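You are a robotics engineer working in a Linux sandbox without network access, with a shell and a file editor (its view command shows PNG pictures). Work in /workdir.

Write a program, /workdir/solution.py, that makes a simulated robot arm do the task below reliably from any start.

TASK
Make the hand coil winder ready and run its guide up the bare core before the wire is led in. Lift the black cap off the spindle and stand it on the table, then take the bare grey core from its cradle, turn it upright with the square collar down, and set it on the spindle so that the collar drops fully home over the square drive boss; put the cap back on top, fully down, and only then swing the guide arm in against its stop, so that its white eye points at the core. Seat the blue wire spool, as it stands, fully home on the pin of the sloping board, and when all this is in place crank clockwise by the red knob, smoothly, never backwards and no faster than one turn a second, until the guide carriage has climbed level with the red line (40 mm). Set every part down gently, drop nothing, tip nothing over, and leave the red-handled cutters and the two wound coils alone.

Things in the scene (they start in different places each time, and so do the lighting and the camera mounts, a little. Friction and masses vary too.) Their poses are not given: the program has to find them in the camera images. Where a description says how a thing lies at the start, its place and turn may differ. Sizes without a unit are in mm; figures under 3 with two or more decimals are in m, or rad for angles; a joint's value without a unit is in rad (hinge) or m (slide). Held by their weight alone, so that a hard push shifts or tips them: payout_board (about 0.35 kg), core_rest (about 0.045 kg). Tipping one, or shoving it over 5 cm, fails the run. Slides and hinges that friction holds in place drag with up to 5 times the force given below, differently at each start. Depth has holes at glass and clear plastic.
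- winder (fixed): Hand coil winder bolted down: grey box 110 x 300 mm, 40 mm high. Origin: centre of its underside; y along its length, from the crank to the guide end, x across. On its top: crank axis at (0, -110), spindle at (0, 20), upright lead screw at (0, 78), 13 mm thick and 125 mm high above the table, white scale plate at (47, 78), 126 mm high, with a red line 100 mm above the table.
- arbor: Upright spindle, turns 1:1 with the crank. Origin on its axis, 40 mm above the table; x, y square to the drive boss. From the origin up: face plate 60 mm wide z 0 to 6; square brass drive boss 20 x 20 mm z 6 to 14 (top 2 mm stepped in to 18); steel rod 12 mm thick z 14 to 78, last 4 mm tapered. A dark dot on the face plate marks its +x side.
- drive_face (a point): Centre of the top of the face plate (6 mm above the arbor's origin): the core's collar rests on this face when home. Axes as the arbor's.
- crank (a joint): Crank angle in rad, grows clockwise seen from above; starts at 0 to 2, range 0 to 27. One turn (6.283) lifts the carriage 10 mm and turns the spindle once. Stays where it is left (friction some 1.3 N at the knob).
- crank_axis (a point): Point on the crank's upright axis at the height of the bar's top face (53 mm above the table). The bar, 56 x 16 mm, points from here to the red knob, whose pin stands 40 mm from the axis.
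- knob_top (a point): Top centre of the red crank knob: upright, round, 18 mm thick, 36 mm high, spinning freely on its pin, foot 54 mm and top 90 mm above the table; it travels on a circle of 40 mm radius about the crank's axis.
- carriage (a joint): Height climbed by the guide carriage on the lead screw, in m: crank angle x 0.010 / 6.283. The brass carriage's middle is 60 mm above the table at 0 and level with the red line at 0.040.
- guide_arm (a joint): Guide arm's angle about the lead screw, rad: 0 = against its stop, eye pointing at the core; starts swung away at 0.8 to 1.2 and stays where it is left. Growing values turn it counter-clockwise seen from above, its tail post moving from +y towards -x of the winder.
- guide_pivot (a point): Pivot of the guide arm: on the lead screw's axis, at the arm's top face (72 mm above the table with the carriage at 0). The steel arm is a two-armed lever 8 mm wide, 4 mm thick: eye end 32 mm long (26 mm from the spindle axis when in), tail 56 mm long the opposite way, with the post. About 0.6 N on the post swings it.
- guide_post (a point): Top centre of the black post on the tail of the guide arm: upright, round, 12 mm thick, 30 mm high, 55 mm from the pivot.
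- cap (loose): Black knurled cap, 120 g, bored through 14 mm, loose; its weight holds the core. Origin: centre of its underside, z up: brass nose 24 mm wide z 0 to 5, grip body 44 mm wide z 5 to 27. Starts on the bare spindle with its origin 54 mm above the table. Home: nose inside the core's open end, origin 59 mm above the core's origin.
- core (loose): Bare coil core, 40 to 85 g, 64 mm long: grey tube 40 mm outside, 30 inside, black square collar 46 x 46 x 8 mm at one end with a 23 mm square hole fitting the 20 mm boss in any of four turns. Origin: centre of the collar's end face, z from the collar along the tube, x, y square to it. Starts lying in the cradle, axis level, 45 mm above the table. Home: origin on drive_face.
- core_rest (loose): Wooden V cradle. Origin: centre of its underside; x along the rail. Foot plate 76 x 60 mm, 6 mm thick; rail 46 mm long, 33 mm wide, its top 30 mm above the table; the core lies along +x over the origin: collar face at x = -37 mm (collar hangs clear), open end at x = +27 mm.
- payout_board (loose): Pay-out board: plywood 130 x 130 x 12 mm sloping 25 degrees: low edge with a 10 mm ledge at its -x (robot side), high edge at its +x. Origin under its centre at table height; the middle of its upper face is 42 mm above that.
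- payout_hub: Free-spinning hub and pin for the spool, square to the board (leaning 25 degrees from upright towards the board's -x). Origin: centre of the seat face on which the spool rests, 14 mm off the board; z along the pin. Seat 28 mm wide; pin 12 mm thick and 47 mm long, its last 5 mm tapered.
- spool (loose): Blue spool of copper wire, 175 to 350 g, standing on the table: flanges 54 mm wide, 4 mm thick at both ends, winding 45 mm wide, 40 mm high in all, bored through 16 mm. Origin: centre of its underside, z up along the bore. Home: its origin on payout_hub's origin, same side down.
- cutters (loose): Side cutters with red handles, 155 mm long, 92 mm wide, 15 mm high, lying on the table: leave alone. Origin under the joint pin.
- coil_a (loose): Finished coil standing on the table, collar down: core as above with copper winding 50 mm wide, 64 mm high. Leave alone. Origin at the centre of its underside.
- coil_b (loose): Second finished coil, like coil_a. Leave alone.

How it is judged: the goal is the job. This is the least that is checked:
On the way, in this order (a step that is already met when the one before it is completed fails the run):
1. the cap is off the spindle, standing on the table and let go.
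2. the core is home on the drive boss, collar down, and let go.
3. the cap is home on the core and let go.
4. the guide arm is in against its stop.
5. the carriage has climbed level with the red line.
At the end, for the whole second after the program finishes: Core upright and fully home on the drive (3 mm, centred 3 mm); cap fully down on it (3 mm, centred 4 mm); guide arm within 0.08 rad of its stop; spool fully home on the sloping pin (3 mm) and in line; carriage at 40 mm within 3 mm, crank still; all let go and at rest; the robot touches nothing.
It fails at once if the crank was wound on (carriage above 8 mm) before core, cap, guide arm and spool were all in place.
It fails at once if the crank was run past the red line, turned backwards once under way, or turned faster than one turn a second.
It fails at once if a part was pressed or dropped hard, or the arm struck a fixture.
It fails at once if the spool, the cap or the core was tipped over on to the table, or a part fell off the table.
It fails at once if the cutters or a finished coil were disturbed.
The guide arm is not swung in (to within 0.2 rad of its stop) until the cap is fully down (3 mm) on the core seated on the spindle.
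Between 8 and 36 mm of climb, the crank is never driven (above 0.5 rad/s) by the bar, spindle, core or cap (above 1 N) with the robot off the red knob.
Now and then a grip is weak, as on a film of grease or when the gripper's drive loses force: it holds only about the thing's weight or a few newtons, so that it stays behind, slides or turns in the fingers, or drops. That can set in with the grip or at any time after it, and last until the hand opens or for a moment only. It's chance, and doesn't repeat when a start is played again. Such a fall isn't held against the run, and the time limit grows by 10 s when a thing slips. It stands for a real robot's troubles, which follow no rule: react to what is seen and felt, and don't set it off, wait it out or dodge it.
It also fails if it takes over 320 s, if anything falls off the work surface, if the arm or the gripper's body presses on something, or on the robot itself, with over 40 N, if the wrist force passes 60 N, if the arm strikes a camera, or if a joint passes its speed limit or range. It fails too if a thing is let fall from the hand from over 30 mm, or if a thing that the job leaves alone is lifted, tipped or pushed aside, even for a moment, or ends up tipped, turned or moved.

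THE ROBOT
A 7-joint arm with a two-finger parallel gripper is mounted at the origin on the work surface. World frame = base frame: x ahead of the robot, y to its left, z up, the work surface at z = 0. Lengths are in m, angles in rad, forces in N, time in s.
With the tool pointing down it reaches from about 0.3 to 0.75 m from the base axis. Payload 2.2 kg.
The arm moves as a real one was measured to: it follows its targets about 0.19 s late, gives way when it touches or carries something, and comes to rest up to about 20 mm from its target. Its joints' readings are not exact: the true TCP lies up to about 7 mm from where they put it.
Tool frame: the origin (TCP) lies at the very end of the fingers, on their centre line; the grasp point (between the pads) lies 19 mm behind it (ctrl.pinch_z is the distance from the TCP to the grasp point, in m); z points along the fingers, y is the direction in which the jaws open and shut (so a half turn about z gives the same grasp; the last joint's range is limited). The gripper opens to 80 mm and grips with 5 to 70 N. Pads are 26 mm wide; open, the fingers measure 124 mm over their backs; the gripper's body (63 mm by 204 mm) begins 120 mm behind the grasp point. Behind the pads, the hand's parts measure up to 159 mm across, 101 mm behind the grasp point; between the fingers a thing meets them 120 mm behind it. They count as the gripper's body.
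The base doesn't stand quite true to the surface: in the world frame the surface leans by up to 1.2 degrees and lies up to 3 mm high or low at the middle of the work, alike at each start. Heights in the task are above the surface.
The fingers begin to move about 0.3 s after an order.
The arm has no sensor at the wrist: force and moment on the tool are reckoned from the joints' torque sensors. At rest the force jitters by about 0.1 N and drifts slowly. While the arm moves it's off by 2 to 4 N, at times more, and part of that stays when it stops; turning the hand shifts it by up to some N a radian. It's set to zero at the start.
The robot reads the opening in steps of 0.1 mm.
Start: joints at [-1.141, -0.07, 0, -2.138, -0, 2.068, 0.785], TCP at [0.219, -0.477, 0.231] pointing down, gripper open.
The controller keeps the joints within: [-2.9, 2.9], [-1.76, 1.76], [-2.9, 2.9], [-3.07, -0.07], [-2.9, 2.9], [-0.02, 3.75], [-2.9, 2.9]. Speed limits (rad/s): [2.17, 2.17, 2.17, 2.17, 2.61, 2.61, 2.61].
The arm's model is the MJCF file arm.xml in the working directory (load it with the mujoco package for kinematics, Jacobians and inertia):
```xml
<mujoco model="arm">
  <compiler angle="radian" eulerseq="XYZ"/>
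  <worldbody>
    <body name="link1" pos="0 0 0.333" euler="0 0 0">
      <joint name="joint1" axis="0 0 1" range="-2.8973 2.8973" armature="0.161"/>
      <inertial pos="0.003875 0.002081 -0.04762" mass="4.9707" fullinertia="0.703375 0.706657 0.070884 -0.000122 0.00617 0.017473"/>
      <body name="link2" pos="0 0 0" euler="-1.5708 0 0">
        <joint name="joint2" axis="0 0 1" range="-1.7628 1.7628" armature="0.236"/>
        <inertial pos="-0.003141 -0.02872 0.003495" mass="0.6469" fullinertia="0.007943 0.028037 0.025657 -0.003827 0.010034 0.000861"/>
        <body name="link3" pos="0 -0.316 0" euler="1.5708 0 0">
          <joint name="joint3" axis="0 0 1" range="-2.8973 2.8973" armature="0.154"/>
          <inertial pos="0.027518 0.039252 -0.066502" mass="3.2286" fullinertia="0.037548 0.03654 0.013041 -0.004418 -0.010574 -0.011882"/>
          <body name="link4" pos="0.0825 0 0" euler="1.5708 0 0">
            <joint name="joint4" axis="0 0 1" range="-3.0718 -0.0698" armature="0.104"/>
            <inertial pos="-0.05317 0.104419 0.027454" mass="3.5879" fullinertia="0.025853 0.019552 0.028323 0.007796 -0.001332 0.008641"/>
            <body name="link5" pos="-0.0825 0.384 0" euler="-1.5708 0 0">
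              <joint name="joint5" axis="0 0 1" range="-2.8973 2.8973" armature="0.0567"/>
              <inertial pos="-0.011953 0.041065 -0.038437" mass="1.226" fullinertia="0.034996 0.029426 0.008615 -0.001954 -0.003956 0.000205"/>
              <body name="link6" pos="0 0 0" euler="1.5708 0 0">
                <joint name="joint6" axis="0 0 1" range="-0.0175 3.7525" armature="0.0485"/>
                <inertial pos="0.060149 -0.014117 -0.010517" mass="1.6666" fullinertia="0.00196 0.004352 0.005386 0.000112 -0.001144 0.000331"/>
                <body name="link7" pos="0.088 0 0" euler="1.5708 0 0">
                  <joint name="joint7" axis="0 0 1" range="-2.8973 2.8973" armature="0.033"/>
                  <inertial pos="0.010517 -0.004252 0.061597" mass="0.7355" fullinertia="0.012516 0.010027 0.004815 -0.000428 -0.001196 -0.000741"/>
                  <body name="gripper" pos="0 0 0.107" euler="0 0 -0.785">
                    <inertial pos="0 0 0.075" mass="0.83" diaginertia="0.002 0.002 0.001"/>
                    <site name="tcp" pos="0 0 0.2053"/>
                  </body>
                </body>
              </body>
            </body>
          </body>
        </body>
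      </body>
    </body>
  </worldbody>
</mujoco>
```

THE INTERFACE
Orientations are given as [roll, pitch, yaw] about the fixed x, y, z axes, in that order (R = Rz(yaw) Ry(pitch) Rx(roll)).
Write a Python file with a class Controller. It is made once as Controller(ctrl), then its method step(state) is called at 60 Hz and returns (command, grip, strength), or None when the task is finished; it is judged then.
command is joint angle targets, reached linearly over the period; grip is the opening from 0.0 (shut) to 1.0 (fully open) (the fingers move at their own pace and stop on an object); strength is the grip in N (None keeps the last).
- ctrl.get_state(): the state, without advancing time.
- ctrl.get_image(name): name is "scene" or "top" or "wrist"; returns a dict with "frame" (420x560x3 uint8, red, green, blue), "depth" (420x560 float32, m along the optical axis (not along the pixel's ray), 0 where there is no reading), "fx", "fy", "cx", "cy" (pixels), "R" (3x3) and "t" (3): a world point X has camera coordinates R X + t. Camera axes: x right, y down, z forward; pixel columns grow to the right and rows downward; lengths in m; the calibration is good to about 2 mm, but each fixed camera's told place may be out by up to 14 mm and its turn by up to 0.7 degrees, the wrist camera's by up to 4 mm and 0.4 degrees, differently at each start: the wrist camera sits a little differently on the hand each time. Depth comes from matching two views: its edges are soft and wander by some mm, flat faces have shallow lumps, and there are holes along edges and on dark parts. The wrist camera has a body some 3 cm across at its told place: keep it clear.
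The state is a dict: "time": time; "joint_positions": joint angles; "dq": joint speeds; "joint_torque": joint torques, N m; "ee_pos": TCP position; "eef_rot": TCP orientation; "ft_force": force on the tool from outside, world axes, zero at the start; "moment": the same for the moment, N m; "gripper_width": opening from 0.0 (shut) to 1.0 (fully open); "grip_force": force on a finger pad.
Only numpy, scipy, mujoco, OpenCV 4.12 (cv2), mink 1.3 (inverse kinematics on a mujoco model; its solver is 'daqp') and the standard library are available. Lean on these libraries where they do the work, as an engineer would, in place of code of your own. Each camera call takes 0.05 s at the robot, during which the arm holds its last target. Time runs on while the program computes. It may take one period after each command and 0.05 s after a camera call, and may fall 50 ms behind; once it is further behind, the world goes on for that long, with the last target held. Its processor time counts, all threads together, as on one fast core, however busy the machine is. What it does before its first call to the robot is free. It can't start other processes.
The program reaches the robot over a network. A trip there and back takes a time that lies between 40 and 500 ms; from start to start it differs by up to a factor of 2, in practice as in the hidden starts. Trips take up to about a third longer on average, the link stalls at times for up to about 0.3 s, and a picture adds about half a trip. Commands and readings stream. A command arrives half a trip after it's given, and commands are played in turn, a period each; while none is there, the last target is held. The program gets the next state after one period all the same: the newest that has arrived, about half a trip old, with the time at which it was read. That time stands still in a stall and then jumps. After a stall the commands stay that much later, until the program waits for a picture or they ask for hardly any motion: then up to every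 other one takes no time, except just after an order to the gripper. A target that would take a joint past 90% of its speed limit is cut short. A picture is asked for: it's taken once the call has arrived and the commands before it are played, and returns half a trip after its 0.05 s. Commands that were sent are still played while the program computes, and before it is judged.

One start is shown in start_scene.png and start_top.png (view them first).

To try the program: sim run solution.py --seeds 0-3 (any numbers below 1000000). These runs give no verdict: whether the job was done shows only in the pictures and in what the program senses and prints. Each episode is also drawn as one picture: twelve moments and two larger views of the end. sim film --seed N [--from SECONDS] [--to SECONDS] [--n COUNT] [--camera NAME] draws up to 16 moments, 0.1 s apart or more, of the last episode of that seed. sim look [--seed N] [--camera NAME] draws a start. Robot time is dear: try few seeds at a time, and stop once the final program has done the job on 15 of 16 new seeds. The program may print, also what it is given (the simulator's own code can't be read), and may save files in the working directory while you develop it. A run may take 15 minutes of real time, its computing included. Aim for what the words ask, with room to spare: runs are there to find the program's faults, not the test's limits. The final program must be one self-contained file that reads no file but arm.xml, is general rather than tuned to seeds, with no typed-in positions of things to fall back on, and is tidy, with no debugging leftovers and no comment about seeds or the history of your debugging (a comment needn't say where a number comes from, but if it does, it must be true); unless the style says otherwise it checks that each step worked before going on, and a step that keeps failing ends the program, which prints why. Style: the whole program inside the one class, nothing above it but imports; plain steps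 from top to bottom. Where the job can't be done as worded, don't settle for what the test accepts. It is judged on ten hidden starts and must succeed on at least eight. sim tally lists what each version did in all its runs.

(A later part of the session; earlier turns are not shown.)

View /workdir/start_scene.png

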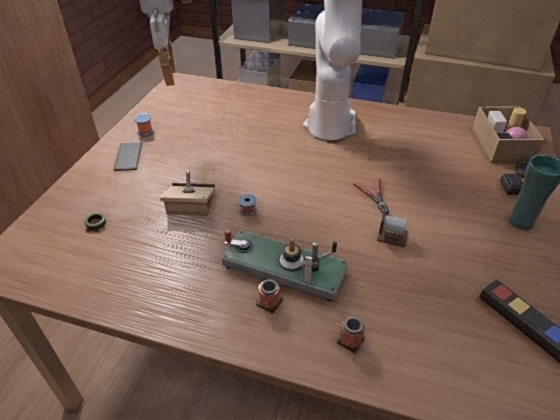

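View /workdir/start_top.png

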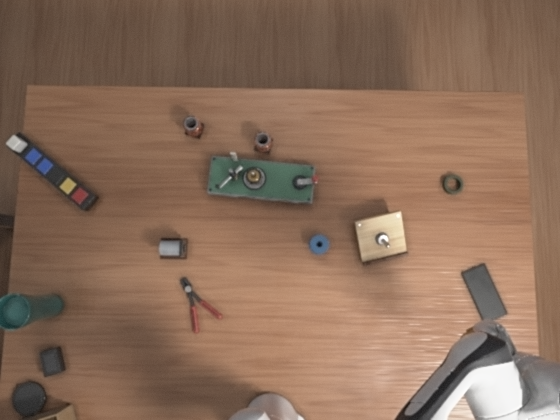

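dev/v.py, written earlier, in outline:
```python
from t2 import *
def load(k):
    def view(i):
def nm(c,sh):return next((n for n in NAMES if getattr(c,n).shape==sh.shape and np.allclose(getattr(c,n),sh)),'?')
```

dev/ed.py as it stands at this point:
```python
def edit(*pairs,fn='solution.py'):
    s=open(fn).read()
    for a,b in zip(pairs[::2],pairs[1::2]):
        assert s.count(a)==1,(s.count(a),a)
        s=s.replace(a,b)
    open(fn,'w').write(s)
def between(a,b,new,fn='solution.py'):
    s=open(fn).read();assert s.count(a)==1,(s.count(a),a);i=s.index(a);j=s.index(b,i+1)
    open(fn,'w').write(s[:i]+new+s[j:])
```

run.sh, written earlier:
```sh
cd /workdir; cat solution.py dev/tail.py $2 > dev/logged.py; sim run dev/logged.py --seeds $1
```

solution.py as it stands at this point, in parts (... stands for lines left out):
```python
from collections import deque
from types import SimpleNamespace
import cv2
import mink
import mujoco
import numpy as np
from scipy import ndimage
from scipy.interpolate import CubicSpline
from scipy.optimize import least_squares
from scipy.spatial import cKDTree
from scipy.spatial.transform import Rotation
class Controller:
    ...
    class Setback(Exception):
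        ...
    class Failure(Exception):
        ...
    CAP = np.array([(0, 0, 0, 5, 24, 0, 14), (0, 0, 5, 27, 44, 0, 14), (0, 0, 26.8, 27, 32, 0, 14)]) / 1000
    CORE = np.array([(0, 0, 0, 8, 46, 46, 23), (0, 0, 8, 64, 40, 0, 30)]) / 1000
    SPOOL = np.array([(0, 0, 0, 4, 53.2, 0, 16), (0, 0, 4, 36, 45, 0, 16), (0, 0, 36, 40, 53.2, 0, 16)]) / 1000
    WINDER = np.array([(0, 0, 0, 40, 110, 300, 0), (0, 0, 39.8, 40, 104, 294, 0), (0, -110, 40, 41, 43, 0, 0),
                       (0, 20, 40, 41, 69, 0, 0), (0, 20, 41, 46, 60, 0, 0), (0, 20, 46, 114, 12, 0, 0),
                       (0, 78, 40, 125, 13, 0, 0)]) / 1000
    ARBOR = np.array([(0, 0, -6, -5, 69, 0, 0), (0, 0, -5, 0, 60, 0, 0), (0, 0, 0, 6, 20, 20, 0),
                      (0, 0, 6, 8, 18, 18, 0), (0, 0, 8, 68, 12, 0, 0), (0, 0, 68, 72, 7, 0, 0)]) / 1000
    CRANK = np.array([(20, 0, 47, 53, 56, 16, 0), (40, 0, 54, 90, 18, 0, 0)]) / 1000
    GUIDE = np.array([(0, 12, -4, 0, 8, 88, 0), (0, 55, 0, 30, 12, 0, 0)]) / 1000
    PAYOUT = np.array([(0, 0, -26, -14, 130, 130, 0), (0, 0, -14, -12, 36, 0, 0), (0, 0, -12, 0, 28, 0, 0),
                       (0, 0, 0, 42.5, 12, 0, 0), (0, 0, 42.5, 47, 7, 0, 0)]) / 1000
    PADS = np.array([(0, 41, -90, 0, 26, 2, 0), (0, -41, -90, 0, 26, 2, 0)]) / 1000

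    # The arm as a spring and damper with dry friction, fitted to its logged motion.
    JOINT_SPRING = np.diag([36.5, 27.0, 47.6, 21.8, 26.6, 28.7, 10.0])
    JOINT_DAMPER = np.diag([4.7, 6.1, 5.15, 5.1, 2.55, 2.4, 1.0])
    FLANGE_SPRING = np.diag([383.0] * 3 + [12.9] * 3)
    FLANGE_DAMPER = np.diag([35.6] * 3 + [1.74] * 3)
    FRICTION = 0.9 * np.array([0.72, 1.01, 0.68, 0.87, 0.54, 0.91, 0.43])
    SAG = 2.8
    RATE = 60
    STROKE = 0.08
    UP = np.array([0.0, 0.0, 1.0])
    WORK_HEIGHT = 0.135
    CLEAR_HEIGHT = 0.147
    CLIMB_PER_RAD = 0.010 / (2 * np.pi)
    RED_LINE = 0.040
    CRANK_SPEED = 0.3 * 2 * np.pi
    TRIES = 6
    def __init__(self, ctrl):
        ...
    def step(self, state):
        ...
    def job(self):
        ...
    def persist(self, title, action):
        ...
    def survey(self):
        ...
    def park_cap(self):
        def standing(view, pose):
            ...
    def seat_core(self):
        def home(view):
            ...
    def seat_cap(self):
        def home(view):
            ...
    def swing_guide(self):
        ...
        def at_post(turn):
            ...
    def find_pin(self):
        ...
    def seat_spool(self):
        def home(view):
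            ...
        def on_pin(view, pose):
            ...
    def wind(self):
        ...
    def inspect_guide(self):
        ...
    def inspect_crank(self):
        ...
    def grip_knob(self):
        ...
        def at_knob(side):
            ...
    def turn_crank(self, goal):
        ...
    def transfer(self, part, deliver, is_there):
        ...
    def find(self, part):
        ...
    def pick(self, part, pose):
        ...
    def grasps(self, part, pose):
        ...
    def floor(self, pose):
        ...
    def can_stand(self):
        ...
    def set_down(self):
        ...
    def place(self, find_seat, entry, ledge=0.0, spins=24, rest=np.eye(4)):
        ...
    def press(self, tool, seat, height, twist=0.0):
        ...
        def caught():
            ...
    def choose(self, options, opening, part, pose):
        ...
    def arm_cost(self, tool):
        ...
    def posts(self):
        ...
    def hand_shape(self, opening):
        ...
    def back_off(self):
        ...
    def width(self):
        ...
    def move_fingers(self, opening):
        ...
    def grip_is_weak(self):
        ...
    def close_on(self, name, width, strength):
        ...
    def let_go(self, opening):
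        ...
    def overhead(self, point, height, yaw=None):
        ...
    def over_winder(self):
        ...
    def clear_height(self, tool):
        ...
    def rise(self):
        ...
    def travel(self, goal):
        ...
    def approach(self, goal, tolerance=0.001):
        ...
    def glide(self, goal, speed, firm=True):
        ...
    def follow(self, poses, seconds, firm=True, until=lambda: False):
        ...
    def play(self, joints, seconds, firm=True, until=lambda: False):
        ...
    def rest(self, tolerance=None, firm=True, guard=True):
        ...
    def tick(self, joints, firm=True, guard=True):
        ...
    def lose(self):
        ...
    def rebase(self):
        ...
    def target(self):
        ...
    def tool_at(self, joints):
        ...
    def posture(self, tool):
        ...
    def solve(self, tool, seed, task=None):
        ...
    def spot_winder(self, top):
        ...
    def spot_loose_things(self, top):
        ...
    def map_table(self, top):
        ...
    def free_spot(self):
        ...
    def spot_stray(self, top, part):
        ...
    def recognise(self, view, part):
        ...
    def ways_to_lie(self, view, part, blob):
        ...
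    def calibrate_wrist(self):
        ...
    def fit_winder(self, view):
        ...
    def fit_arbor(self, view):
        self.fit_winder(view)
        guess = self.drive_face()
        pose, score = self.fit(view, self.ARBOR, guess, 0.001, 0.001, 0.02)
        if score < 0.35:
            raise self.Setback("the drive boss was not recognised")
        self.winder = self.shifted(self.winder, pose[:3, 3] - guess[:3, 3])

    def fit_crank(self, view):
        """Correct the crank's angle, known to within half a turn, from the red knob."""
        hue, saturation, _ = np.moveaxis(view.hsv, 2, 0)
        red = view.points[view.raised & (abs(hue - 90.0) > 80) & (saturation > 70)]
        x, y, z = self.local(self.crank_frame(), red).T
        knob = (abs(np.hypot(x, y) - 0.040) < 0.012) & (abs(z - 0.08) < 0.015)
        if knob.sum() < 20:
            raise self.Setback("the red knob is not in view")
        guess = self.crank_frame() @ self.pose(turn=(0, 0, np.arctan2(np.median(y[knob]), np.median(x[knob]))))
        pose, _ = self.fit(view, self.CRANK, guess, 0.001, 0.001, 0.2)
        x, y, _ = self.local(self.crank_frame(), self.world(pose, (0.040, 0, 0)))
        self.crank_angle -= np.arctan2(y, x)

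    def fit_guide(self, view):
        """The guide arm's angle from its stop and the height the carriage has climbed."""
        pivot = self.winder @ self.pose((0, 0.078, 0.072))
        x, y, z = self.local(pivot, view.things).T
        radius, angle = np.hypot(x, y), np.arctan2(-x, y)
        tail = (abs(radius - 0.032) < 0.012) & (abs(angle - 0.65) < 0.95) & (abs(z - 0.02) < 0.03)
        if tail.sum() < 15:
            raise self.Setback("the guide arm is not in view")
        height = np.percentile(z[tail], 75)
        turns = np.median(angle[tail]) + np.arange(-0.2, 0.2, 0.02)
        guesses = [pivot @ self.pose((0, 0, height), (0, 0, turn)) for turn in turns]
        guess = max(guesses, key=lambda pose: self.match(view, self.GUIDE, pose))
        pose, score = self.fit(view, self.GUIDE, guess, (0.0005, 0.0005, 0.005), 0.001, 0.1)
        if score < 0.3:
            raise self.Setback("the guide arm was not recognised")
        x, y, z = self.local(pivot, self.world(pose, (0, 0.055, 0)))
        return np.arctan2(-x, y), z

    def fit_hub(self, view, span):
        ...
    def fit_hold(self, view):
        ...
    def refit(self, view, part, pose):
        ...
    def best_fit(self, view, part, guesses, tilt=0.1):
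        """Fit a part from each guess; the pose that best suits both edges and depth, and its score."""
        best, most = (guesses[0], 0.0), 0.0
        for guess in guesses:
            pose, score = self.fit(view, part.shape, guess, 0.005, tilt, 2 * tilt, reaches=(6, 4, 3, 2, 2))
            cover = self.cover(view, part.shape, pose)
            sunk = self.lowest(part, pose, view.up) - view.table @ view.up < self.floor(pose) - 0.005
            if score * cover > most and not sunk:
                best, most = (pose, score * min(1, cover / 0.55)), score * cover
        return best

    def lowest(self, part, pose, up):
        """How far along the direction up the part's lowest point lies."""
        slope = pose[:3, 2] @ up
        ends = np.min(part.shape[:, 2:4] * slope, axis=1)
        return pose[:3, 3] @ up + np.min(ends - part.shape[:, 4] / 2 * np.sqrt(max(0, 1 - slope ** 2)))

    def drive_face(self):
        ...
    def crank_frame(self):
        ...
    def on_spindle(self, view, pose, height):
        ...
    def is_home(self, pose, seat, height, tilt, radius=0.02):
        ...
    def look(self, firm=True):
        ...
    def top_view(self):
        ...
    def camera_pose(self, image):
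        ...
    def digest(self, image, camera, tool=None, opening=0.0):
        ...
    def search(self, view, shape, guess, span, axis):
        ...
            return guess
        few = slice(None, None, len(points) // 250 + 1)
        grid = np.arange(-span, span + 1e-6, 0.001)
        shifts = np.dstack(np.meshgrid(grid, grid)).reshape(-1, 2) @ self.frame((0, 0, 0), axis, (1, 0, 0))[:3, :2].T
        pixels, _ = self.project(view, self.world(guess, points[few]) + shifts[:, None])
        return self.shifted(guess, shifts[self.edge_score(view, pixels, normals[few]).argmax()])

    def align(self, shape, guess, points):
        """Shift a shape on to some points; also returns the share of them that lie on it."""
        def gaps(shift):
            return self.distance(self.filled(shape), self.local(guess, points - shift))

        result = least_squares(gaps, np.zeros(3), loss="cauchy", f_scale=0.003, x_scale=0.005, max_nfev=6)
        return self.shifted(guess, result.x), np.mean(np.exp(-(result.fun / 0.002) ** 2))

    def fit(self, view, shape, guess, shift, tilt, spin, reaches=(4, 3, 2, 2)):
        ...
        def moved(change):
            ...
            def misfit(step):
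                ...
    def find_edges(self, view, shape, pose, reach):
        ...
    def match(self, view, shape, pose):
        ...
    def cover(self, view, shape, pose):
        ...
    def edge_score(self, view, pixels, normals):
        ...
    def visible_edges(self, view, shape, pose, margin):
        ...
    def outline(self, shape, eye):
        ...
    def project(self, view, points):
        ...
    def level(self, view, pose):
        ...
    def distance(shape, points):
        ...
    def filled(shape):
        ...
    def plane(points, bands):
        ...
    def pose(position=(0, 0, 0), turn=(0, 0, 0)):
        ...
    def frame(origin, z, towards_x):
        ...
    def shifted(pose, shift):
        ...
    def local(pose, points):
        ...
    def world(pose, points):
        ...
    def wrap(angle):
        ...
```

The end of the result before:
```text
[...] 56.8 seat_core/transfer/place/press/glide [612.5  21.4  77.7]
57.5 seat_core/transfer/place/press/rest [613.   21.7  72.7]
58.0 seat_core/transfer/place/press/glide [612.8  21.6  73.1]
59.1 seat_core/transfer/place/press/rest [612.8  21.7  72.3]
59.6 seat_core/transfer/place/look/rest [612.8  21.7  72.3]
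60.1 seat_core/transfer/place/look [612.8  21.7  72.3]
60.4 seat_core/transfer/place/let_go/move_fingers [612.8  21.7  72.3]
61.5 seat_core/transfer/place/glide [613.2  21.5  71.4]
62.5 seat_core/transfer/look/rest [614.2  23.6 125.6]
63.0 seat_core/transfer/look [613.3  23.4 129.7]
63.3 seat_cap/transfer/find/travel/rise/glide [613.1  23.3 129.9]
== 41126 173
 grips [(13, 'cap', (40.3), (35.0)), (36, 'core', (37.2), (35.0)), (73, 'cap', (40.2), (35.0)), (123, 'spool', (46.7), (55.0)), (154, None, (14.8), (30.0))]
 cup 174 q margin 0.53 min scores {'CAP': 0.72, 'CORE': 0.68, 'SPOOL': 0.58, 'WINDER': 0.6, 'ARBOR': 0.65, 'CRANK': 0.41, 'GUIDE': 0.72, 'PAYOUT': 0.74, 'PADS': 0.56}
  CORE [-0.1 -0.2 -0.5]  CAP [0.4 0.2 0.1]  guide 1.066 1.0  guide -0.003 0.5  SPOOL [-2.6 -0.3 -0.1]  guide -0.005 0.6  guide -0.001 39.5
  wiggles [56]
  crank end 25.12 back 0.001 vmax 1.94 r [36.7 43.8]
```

```bash
cd /workdir && cat dev/t2.py | sed -n 4,40p; python dev/v.py 41126 t 0 12;python dev/v.py 41126 t 140 180; cat > dev/t7.py <<'E'
from v import *
k=sys.argv[1]
L,c,view=load(k);o=[]
def zoom(w,shapes,centre,half=60,size=560):
    u=c.project(w,centre[None])[0][0].astype(int);x0,y0=u-half;s=size/(2*half)
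    M=np.array([[s,0,-x0*s],[0,s,-y0*s]]);a=cv2.warpAffine((255*(w.colour/255)**.6).astype('u1')[...,::-1],M,(size,size),flags=cv2.INTER_CUBIC);b=a.copy()
    for sh,T in shapes:
        for p in c.visible_edges(w,sh,T,.012)[1]:cv2.circle(b,tuple(((p-(x0,y0))*s).round().astype(int).tolist()),1,(0,255,255),-1)
    return a,b
F=list(fits(L,c).values())
for f in F:
    if nm(c,f[1])=='ARBOR':
        h=[g for g in F if g[0]==f[0] and g[5]=='fit_hold'][0];w=view(f[0])
        o+=zoom(w,[(c.ARBOR,f[3])],f[3][:3,3],45);o+=zoom(w,[(c.CORE,h[3])],c.world(h[3],(0,0,.03)),90)[1:]
f=[f for f in F if nm(c,f[1])=='CRANK'][0];w=view(f[0]);o+=zoom(w,[(c.CRANK,f[3])],c.world(f[3],(.02,0,.06)),70)
W=[g for g in F if g[0]==f[0] and nm(c,g[1])=='WINDER'][0];o+=zoom(w,[(c.WINDER,W[3])],c.world(W[3],(0,0,.04)),190)[1:]
sheet(o,'dev/m.png',3)
E
python dev/t7.py 41126
```

View /workdir/dev/m.png

View /workdir/dev/pl.png

```text
class Fake:
    pinch_z=.0189
    def __init__(s,D):s.D=D
    def get_image(s,n):return s.D[n]
    def get_state(s):return s.D['st']
def tile(v,view,sol,T,size=420,txt=''):
    p,px,_=v.visible_edges(view,sol,T,.012)
    if len(px)==0:px=np.array([[0,0],[559,419.]])
    c=(px.max(0)+px.min(0))/2;k=size/((px.max(0)-px.min(0)).max()+24)
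    M=np.array([[k,0,size/2-k*c[0]],[0,k,size/2-k*c[1]]]);im=cv2.warpAffine(view.colour[...,::-1].astype('u1'),M,(size,size),flags=cv2.INTER_CUBIC)
    for q in px@M[:,:2].T+M[:,2]:cv2.circle(im,tuple(np.round(q).astype(int).tolist()),1,(0,255,0),-1)
    cv2.putText(im,txt,(3,14),0,.5,(0,255,255),1)
    return im
def sheet(o,fn='dev/m.png',n=4):
    o=o+[o[0]*0]*(-len(o)%n);cv2.imwrite(fn,np.vstack([np.hstack(o[i:i+n]) for i in range(0,len(o),n)]))
if __name__=='__main__':
  o=[]
  for f in sorted(glob.glob('dev/start_*.pkl'))+['dev/d0.pkl']:
    D=pickle.load(open(f,'rb'));c=Controller(Fake(D));t=time.process_time();c.calibrate_wrist();top=c.top_view();W,H,co,sp=c.read_layout(top)
    print(W[:3,3],round(np.arctan2(W[1,0],W[0,0]),2),H[:3,3],H[:3,2],co,sp,(c.mount-c.told_mount)[:3,3]*1e3,round(time.process_time()-t,2))
    im=D['top']['frame'][...,::-1].copy();im[top.raised]//=2
    for p in(c.world(W,(0,.02,.08)),H[:3,3],co,sp):cv2.circle(im,tuple(c.project(top,p)[0].astype(int).tolist()),4,(0,255,0),1)
    c.spots,c.room=c.map_table(top,0);c.core.at=co;c.spool.at=sp;c.held=c.cap;c.state={'ee_pos':c.world(W,(0,.02,.15))}
    for p in c.project(top,c.spots[c.room>.075])[0].astype(int):im[p[1],p[0],0]=255
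    cv2.circle(im,tuple(c.project(top,c.free_spot())[0].astype(int).tolist()),8,(0,255,255),2)
    o.append(cv2.resize(im,(420,315)))
  log,ims=pickle.load(open('dev/d1.pkl','rb'));V={}
  for n,im,st in ims:
    tool=c.camera_pose(im)@np.linalg.inv(c.told_mount);V[n]=c.digest(im,tool@c.mount,tool,.08)
  sheet(o,'dev/m2.png');o=[]
  c.hub=H;c.winder=c.search(V['cap'],c.WINDER,c.level(V['cap'],W),.035,V['cap'].up);c.fit_winder(V['cap']);c.core.at=co;c.spool.at=sp;c.cap.at=c.world(c.winder,(0,.02,.07));c.crank_angle=1.
  print(c.fit_crank(V['cap']),c.fit_guide(V['cap']))
  for n,p in(('cap',c.cap),('cap2',c.cap),('free',c.cap),('core',c.core),('core2',c.core),('spool',c.spool),('crank',c.spool),('cap2',c.core)):
    if n=='cap2' and p is c.core:p.at=np.array([.75,.06,0])
    t=time.process_time();T=c.recognise(V[n],p,.11)
    if T is None:print(n,p.name,None);continue
    print(n,p.name,T[:3,3],T[:3,2],c.match(V[n],p.shape,T),c.cover(V[n],p.shape,T),time.process_time()-t);o.append(tile(c,V[n],p.shape,T))
 2   4.2 WINDER fit_winder sc 0.65 [612.1  -8.8   1.9] [-0.026  0.02   0.999] yaw -0.016 
 2   4.2 CRANK  fit_crank  sc 0.44 [ 610.5 -118.7    4.2] [-0.026  0.02   0.999] yaw -0.543 
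 3   6.2 CAP    recognise  sc 0.77 [610.6  12.3  55.7] [-0.032  0.022  0.999] yaw -0.000 
 4   9.2 CAP    pick       sc 0.72 [610.3  12.6  55.3] [-0.031  0.013  0.999] yaw -0.000 
30 143.5 SPOOL  transfer   sc 0.72 [ 539.1 -388.9   60.5] [-0.437 -0.035  0.899] yaw -0.705 
30 143.5 PAYOUT fit_hub    sc 0.76 [ 541.3 -388.3   61.7] [-0.432 -0.03   0.901] yaw 0.156 
31 147.2 WINDER fit_winder sc 0.62 [611.4  -8.8   2. ] [-0.026  0.02   0.999] yaw -0.001 
31 147.2 GUIDE  fit_guide  sc 0.81 [610.1  70.7  73. ] [-0.026  0.02   0.999] yaw -0.006 
31 147.2 CRANK  fit_crank  sc 0.44 [ 610.9 -118.9    4.2] [-0.026  0.02   0.999] yaw -0.553 
32 150.4 WINDER fit_winder sc 0.67 [610.5 -10.2   0.2] [-0.025  0.025  0.999] yaw -0.002 
32 150.4 CRANK  fit_crank  sc 0.44 [ 610.2 -120.2    2.7] [-0.025  0.025  0.999] yaw -0.572 
33 173.0 WINDER fit_winder sc 0.63 [611.3  -8.9   2. ] [-0.026  0.02   0.999] yaw -0.001 
33 173.0 GUIDE  fit_guide  sc 0.79 [609.1  71.5 112. ] [-0.026  0.02   0.999] yaw -0.002 
33 173.0 CRANK  fit_crank  sc 0.41 [ 611.3 -119.     4.1] [-0.026  0.02   0.999] yaw 0.146
```

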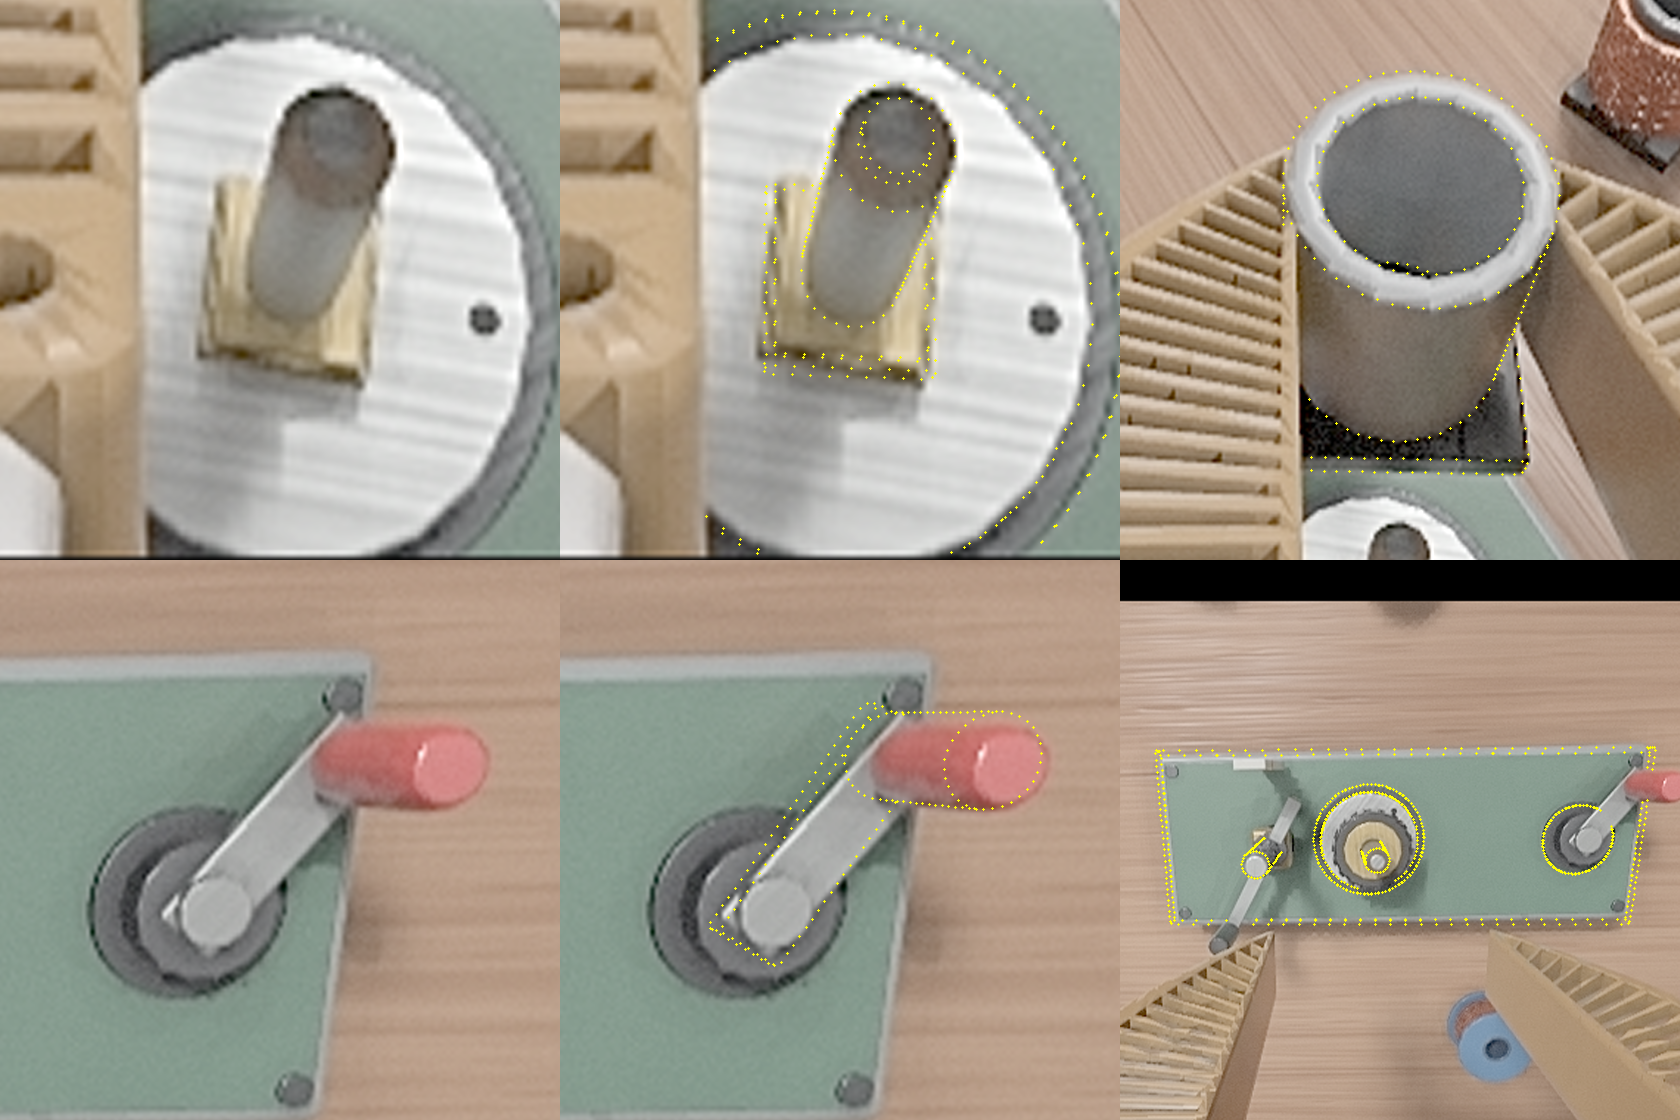

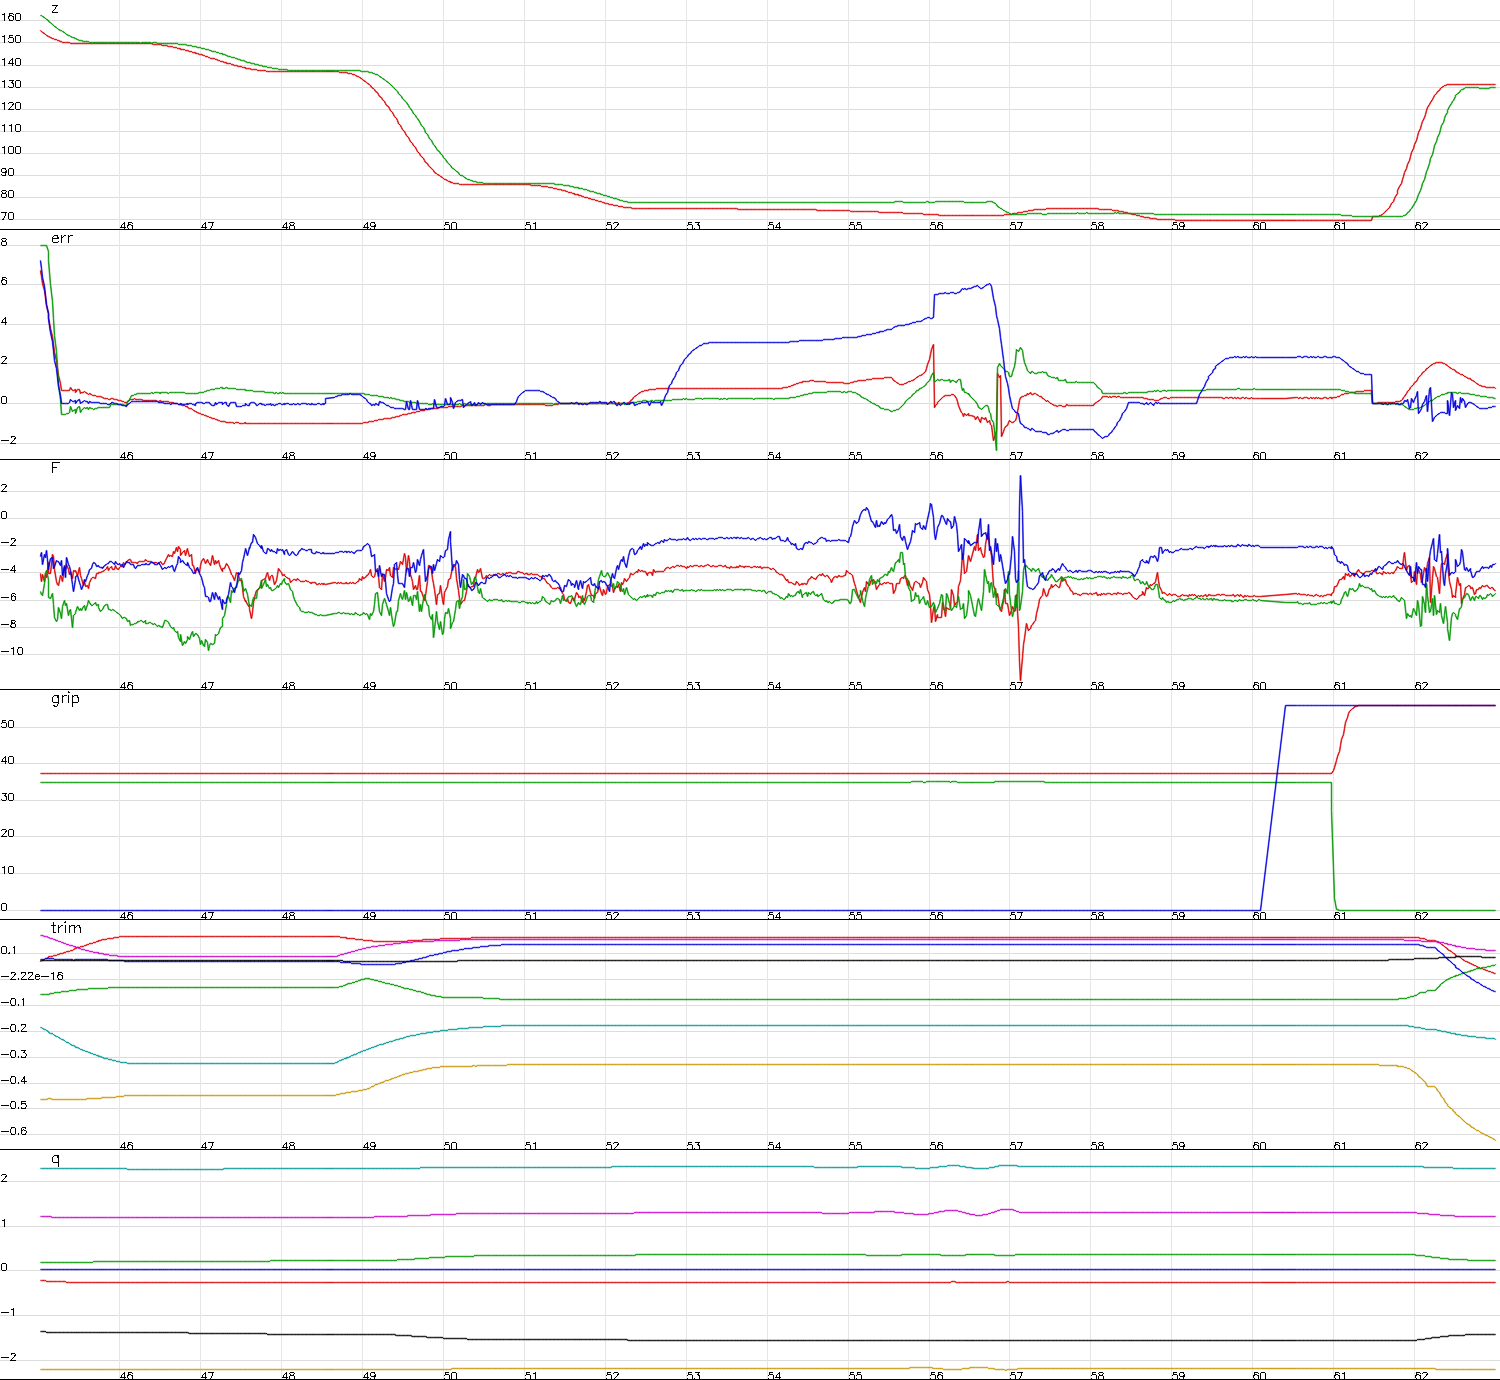

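```bash
cd /workdir && cat > dev/t8.py <<'E'
from v import *
o=[]
def rect(w,T,half=.036,size=360,z=0):
    g=np.linspace(-half,half,size);X,Y=np.meshgrid(g,-g);P=c.world(T,np.dstack([X,Y,0*X+z]));u,_=c.project(w,P)
    return cv2.remap(w.colour,np.float32(u),None,cv2.INTER_CUBIC).clip(0,255),X,Y
for k in (41126,22960,77309,5904,1449,20529,51865):
    L,c,view=load(k);F=list(fits(L,c).values())
    f=[f for f in F if nm(c,f[1])=='CRANK'][0];W=[g for g in F if g[0]==f[0] and nm(c,g[1])=='WINDER'][0]
    G=np.linalg.inv(W[3])@f[3];ca=-np.arctan2(G[1,0],G[0,0])
    for z in (.053,.09):
        a,X,Y=rect(view(f[0]),f[3]@c.pose((.025,0,0)),.036,240,z);a=(255*(a/255)**.6).astype('u1')[...,::-1].copy();cv2.line(a,(0,120),(240,120),(0,255,255));cv2.line(a,(170,0),(170,240),(0,255,255));o.append(a)
    for f in [f for f in F if nm(c,f[1])=='ARBOR'][:1]:
        w=view(f[0]);a,X,Y=rect(w,f[3],.036,240);g=cv2.GaussianBlur(a.mean(2),(0,0),3)-cv2.GaussianBlur(a.mean(2),(0,0),9);m=(abs(np.hypot(X,Y)-.023)<.003)&(abs(np.arctan2(Y,X))<.5);j=np.argmin(np.where(m,g,9))
        print(k,round(ca,2),'dot r',round(np.hypot(X,Y).flat[j]*1e3,1),'ang',round(np.arctan2(Y,X).flat[j],3),round(g.flat[j]))
        a=(255*(a/255)**.6).astype('u1')[...,::-1].copy();cv2.line(a,(0,120),(240,120),(0,255,255));o.append(a)
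sheet(o,'dev/m.png',6)
E
python dev/t8.py
```

View /workdir/dev/m.png

```text
41126 0.53 dot r 24.2 ang -0.131 -104
22960 1.96 dot r 20.0 ang -0.494 -33
77309 0.48 dot r 24.1 ang -0.107 -73
5904 1.59 dot r 24.3 ang -0.006 -73
1449 0.9 dot r 26.0 ang 0.425 -34
20529 1.02 dot r 24.3 ang -0.019 -67
51865 0.91 dot r 24.3 ang -0.043 -63
```

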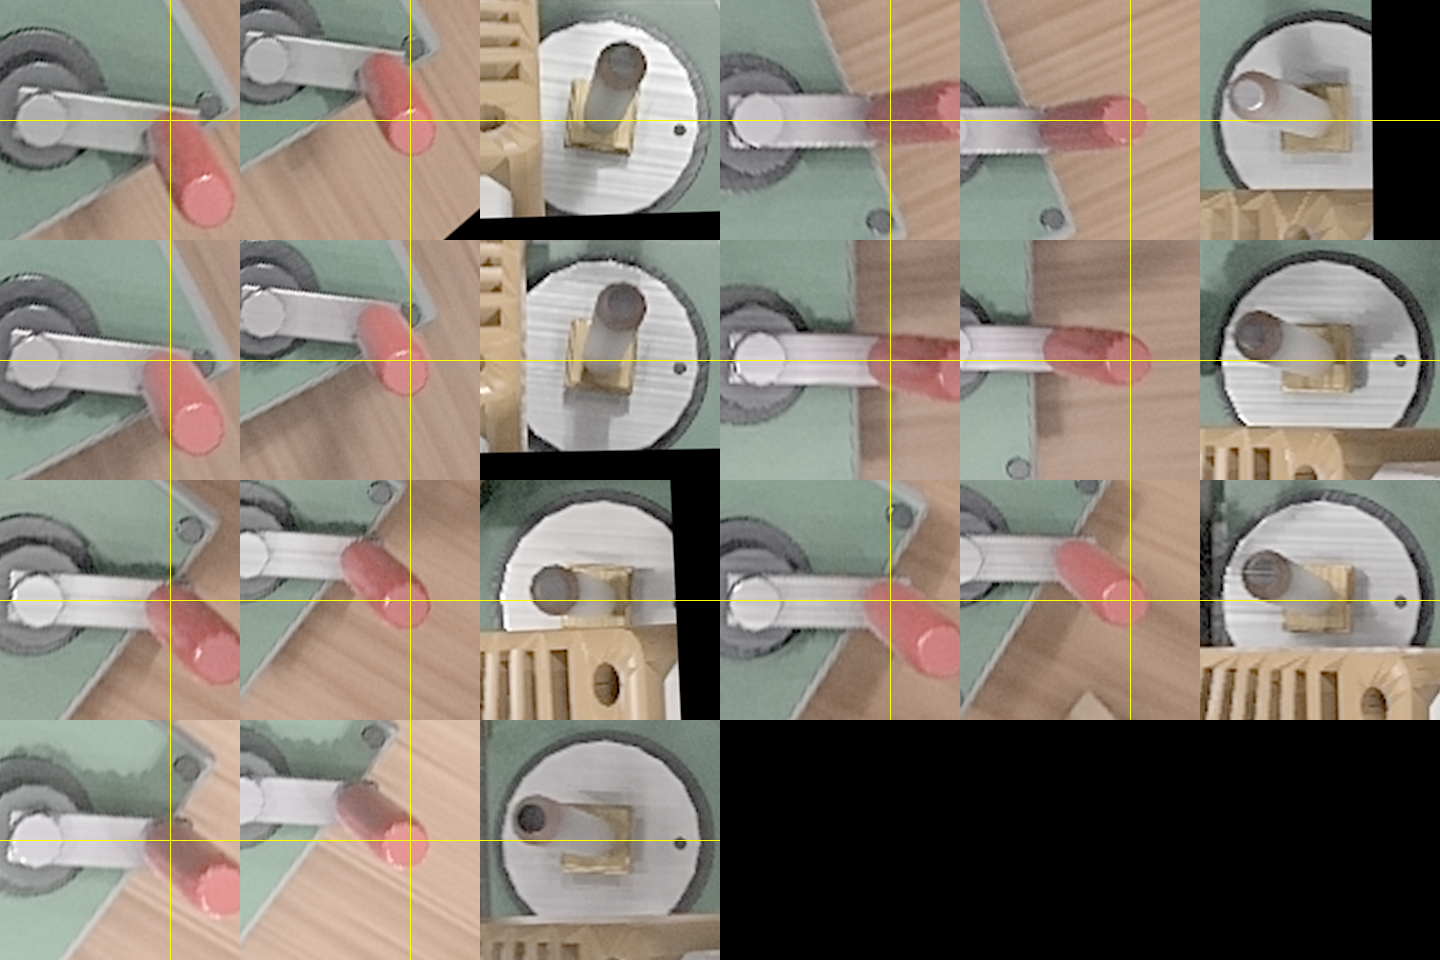

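```bash
cd /workdir && cp solution.py dev/v3.py && cat > dev/e3.py <<'E'
import sys;sys.path.insert(0,'dev')
from ed import *
edit(
'''                      (0, 0, 6, 8, 18, 18, 0), (0, 0, 8, 68, 12, 0, 0), (0, 0, 68, 72, 7, 0, 0)]) / 1000
''','''                      (0, 0, 6, 8, 18, 18, 0), (0, 0, 8, 68, 12, 0, 0), (0, 0, 68, 72, 7, 0, 0),
                      (24, 0, 0, 0.2, 4, 0, 0)]) / 1000
''',
'''(40, 0, 54, 90, 18, 0, 0)]) / 1000''','''(40, 0, 54, 86, 17.5, 0, 0), (40, 0, 89.8, 90, 14, 0, 0)]) / 1000''',
'''        pose, _ = self.fit(view, self.CRANK, guess, 0.001, 0.001, 0.2)
''','''        pose, _ = self.fit(view, self.CRANK, self.swivel(view, self.CRANK, guess, 0.35), 0.001, 0.001, 0.05)
''',
'''        guess = self.drive_face()
        pose, score = self.fit(view, self.ARBOR, guess, 0.001, 0.001, 0.02)
''','''        guess = self.drive_face()
        pose, _ = self.fit(view, self.ARBOR, guess, 0.001, 0.001, 0.02)
        pose, score = self.fit(view, self.ARBOR, self.swivel(view, self.ARBOR, pose, 0.3), 0.001, 0.001, 0.02)
''',
'''        self.winder = self.shifted(self.winder, pose[:3, 3] - guess[:3, 3])
''','''        self.winder = self.shifted(self.winder, pose[:3, 3] - guess[:3, 3])
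        self.crank_angle -= np.arctan2(*(pose[:3, 0] @ guess[:3, 1::-1]))
''',
'''        turns = np.median(angle[tail]) + np.arange(-0.2, 0.2, 0.02)
        guesses = [pivot @ self.pose((0, 0, height), (0, 0, turn)) for turn in turns]
        guess = max(guesses, key=lambda pose: self.match(view, self.GUIDE, pose))
''','''        guess = self.swivel(view, self.GUIDE, pivot @ self.pose((0, 0, height), (0, 0, np.median(angle[tail]))), 0.2)
''',
'''    def align(self, shape, guess, points):
''','''    def swivel(self, view, shape, guess, span, step=0.02):
        """Turn a shape about its own axis to where its outline best matches the picture."""
        poses = [guess @ self.pose(turn=(0, 0, turn)) for turn in np.arange(-span, span, step)]
        return max(poses, key=lambda pose: self.match(view, shape, pose))

    def align(self, shape, guess, points):
''')
E
python dev/e3.py; cat > dev/t9.py <<'E'
from v import *
o=[]
dot={41126:.131,77309:.107,5904:.006,20529:.019,51865:.043}
for k in (41126,22960,77309,5904,1449,20529,51865):
    L,c,view=load(k);F=list(fits(L,c).values());W=lambda i:[g for g in F if g[0]==i and nm(c,g[1])=='WINDER'][0][3]
    C=[f for f in F if f[5]=='fit_crank'];f=C[0]
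    G=np.linalg.inv(W(f[0]))@f[3];ca=-np.arctan2(G[1,0],G[0,0]);print(k,'old',round(ca,3),'dot',round(ca+dot.get(k,np.nan),3),end=' crank ')
    for f in C:
        c.winder=W(f[0]);c.crank_angle=ca;w=view(f[0]);t=time.process_time();c.fit_crank(w);print(round(c.crank_angle,3),f'({c.match(w,c.CRANK,c.crank_frame()):.2f})',end=' ')
    print(f'{time.process_time()-t:.2f}s arbor',end=' ')
    for f in [f for f in F if f[5]=='fit_arbor'][:2]:
        w=view(f[0])
        for d in(-.2,0,.2):
            c.winder=W(f[0]);c.crank_angle=ca+dot.get(k,0)+d;t=time.process_time();c.fit_arbor(w);print(round(c.crank_angle,3),end=' ')
        print(f'({c.match(w,c.ARBOR,c.drive_face()):.2f}) {time.process_time()-t:.2f}s',end=' ')
    print()
E
python dev/t9.py
```

```text
41126 old 0.527 dot 0.658 crank 0.622 (0.60) 0.639 (0.62) 0.638 (0.61) -0.044 (0.63) 0.14s arbor 0.653 0.658 0.663 (0.72) 0.54s 
22960 old 1.959 dot nan crank 1.971 (0.59) 0.13s arbor 1.962 1.959 1.94 (0.77) 0.52s 
77309 old 0.483 dot 0.59 crank 0.595 (0.64) 0.573 (0.60) 0.579 (0.63) -0.056 (0.59) 0.13s arbor 0.61 0.604 0.609 (0.74) 0.53s 
5904 old 1.592 dot 1.598 crank 1.604 (0.66) 0.17s arbor 1.617 1.616 1.618 (0.76) 0.54s 
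1449 old 0.898 dot nan crank 0.951 (0.61) 0.13s arbor 0.943 0.943 0.953 (0.66) 0.54s 
20529 old 1.016 dot 1.035 crank 1.062 (0.57) 1.093 (0.58) 1.08 (0.61) 0.263 (0.62) 0.29 (0.66) -0.067 (0.63) 0.15s arbor 1.06 1.069 1.067 (0.69) 0.61s 1.069 1.074 1.08 (0.67) 0.56s 
51865 old 0.915 dot 0.958 crank 0.952 (0.60) 0.14s arbor 0.951 0.958 0.952 (0.79) 0.58s
```

```bash
cd /workdir && cat > dev/e4.py <<'E'
import sys;sys.path.insert(0,'dev')
from ed import *
between('''        best, most = (guesses[0], 0.0), 0.0
''','''    def lowest(''','''        def judged(guess):
            pose, score = self.fit(view, part.shape, guess, 0.005, tilt, 2 * tilt, reaches=(6, 4, 3, 2, 2))
            cover = self.cover(view, part.shape, pose)
            if self.lowest(part, pose, view.up) - view.table @ view.up < self.floor(pose) - 0.005:
                score = 0.0
            return SimpleNamespace(pose=pose, merit=score * cover, score=score * min(1, cover / 0.55))

        best = max(map(judged, guesses), key=lambda found: found.merit)
        if part is self.core:
            turned = judged(self.swivel(view, part.shape, best.pose, np.pi / 4, np.pi / 32))
            best = max(best, turned, key=lambda found: found.merit)
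        return best.pose, best.score

''')
E
python dev/e4.py; cat > dev/fault2.py <<'E'

Logged = Controller
class Controller(Logged):
    done = set()
    def place(s, find_seat, entry, **k):
        if entry and s.held.name not in s.done:
            s.done = s.done | {s.held.name}; s.fumbles = 2
            raise s.Setback('INJECTED regrip')
        return (yield from Logged.place(s, find_seat, entry, **k))
E
sh dev/run.sh 105,108 dev/fault2.py
```

```text
seed 105: ran (126.46 s, 9.05 s of it while the program computed)
  peaks (forces smoothed over 0.04 s; joint_speed as a share of its limit): {'wrist_N': 8.83, 'joint_speed': 0.56}
  printed:
      4.2 s  done: survey the table
     26.2 s  done: stand the cap on the table
     39.9 s  setback: INJECTED regrip
    /workdir/dev/runs/41126.pkl
     99.0 s  setback: the core is caught on the way down
    104.6 s  setback: the core was not recognised in the hand
    110.8 s  setback: the core was not recognised in the hand
    117.7 s  setback: the core was not recognised in the hand
    124.5 s  setback: the core was not recognised in the hand
    Stopped at 125 s: could not set the core on the spindle in 6 tries
seed 108: ran (95.04 s, 8.02 s of it while the program computed)
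  peaks (forces smoothed over 0.04 s; joint_speed as a share of its limit): {'wrist_N': 1.81, 'joint_speed': 0.64}
  printed:
      4.6 s  done: survey the table
     13.1 s  weak grip on the cap: gripping again
     29.3 s  done: stand the cap on the table
     43.9 s  setback: INJECTED regrip
    /workdir/dev/runs/80114.pkl
     86.6 s  setback: the core was not recognised in the hand
     88.7 s  setback: the core was not recognised in the hand
     90.1 s  setback: the core was not recognised in the hand
     91.5 s  setback: the core was not recognised in the hand
     92.9 s  setback: the core was not recognised in the hand
    Stopped at 93 s: could not set the core on the spindle in 6 tries
seed 105 drawn, picture: /workdir/pics/film_38_105.png
seed 108 drawn, picture: /workdir/pics/film_38_108.png
2 run
```

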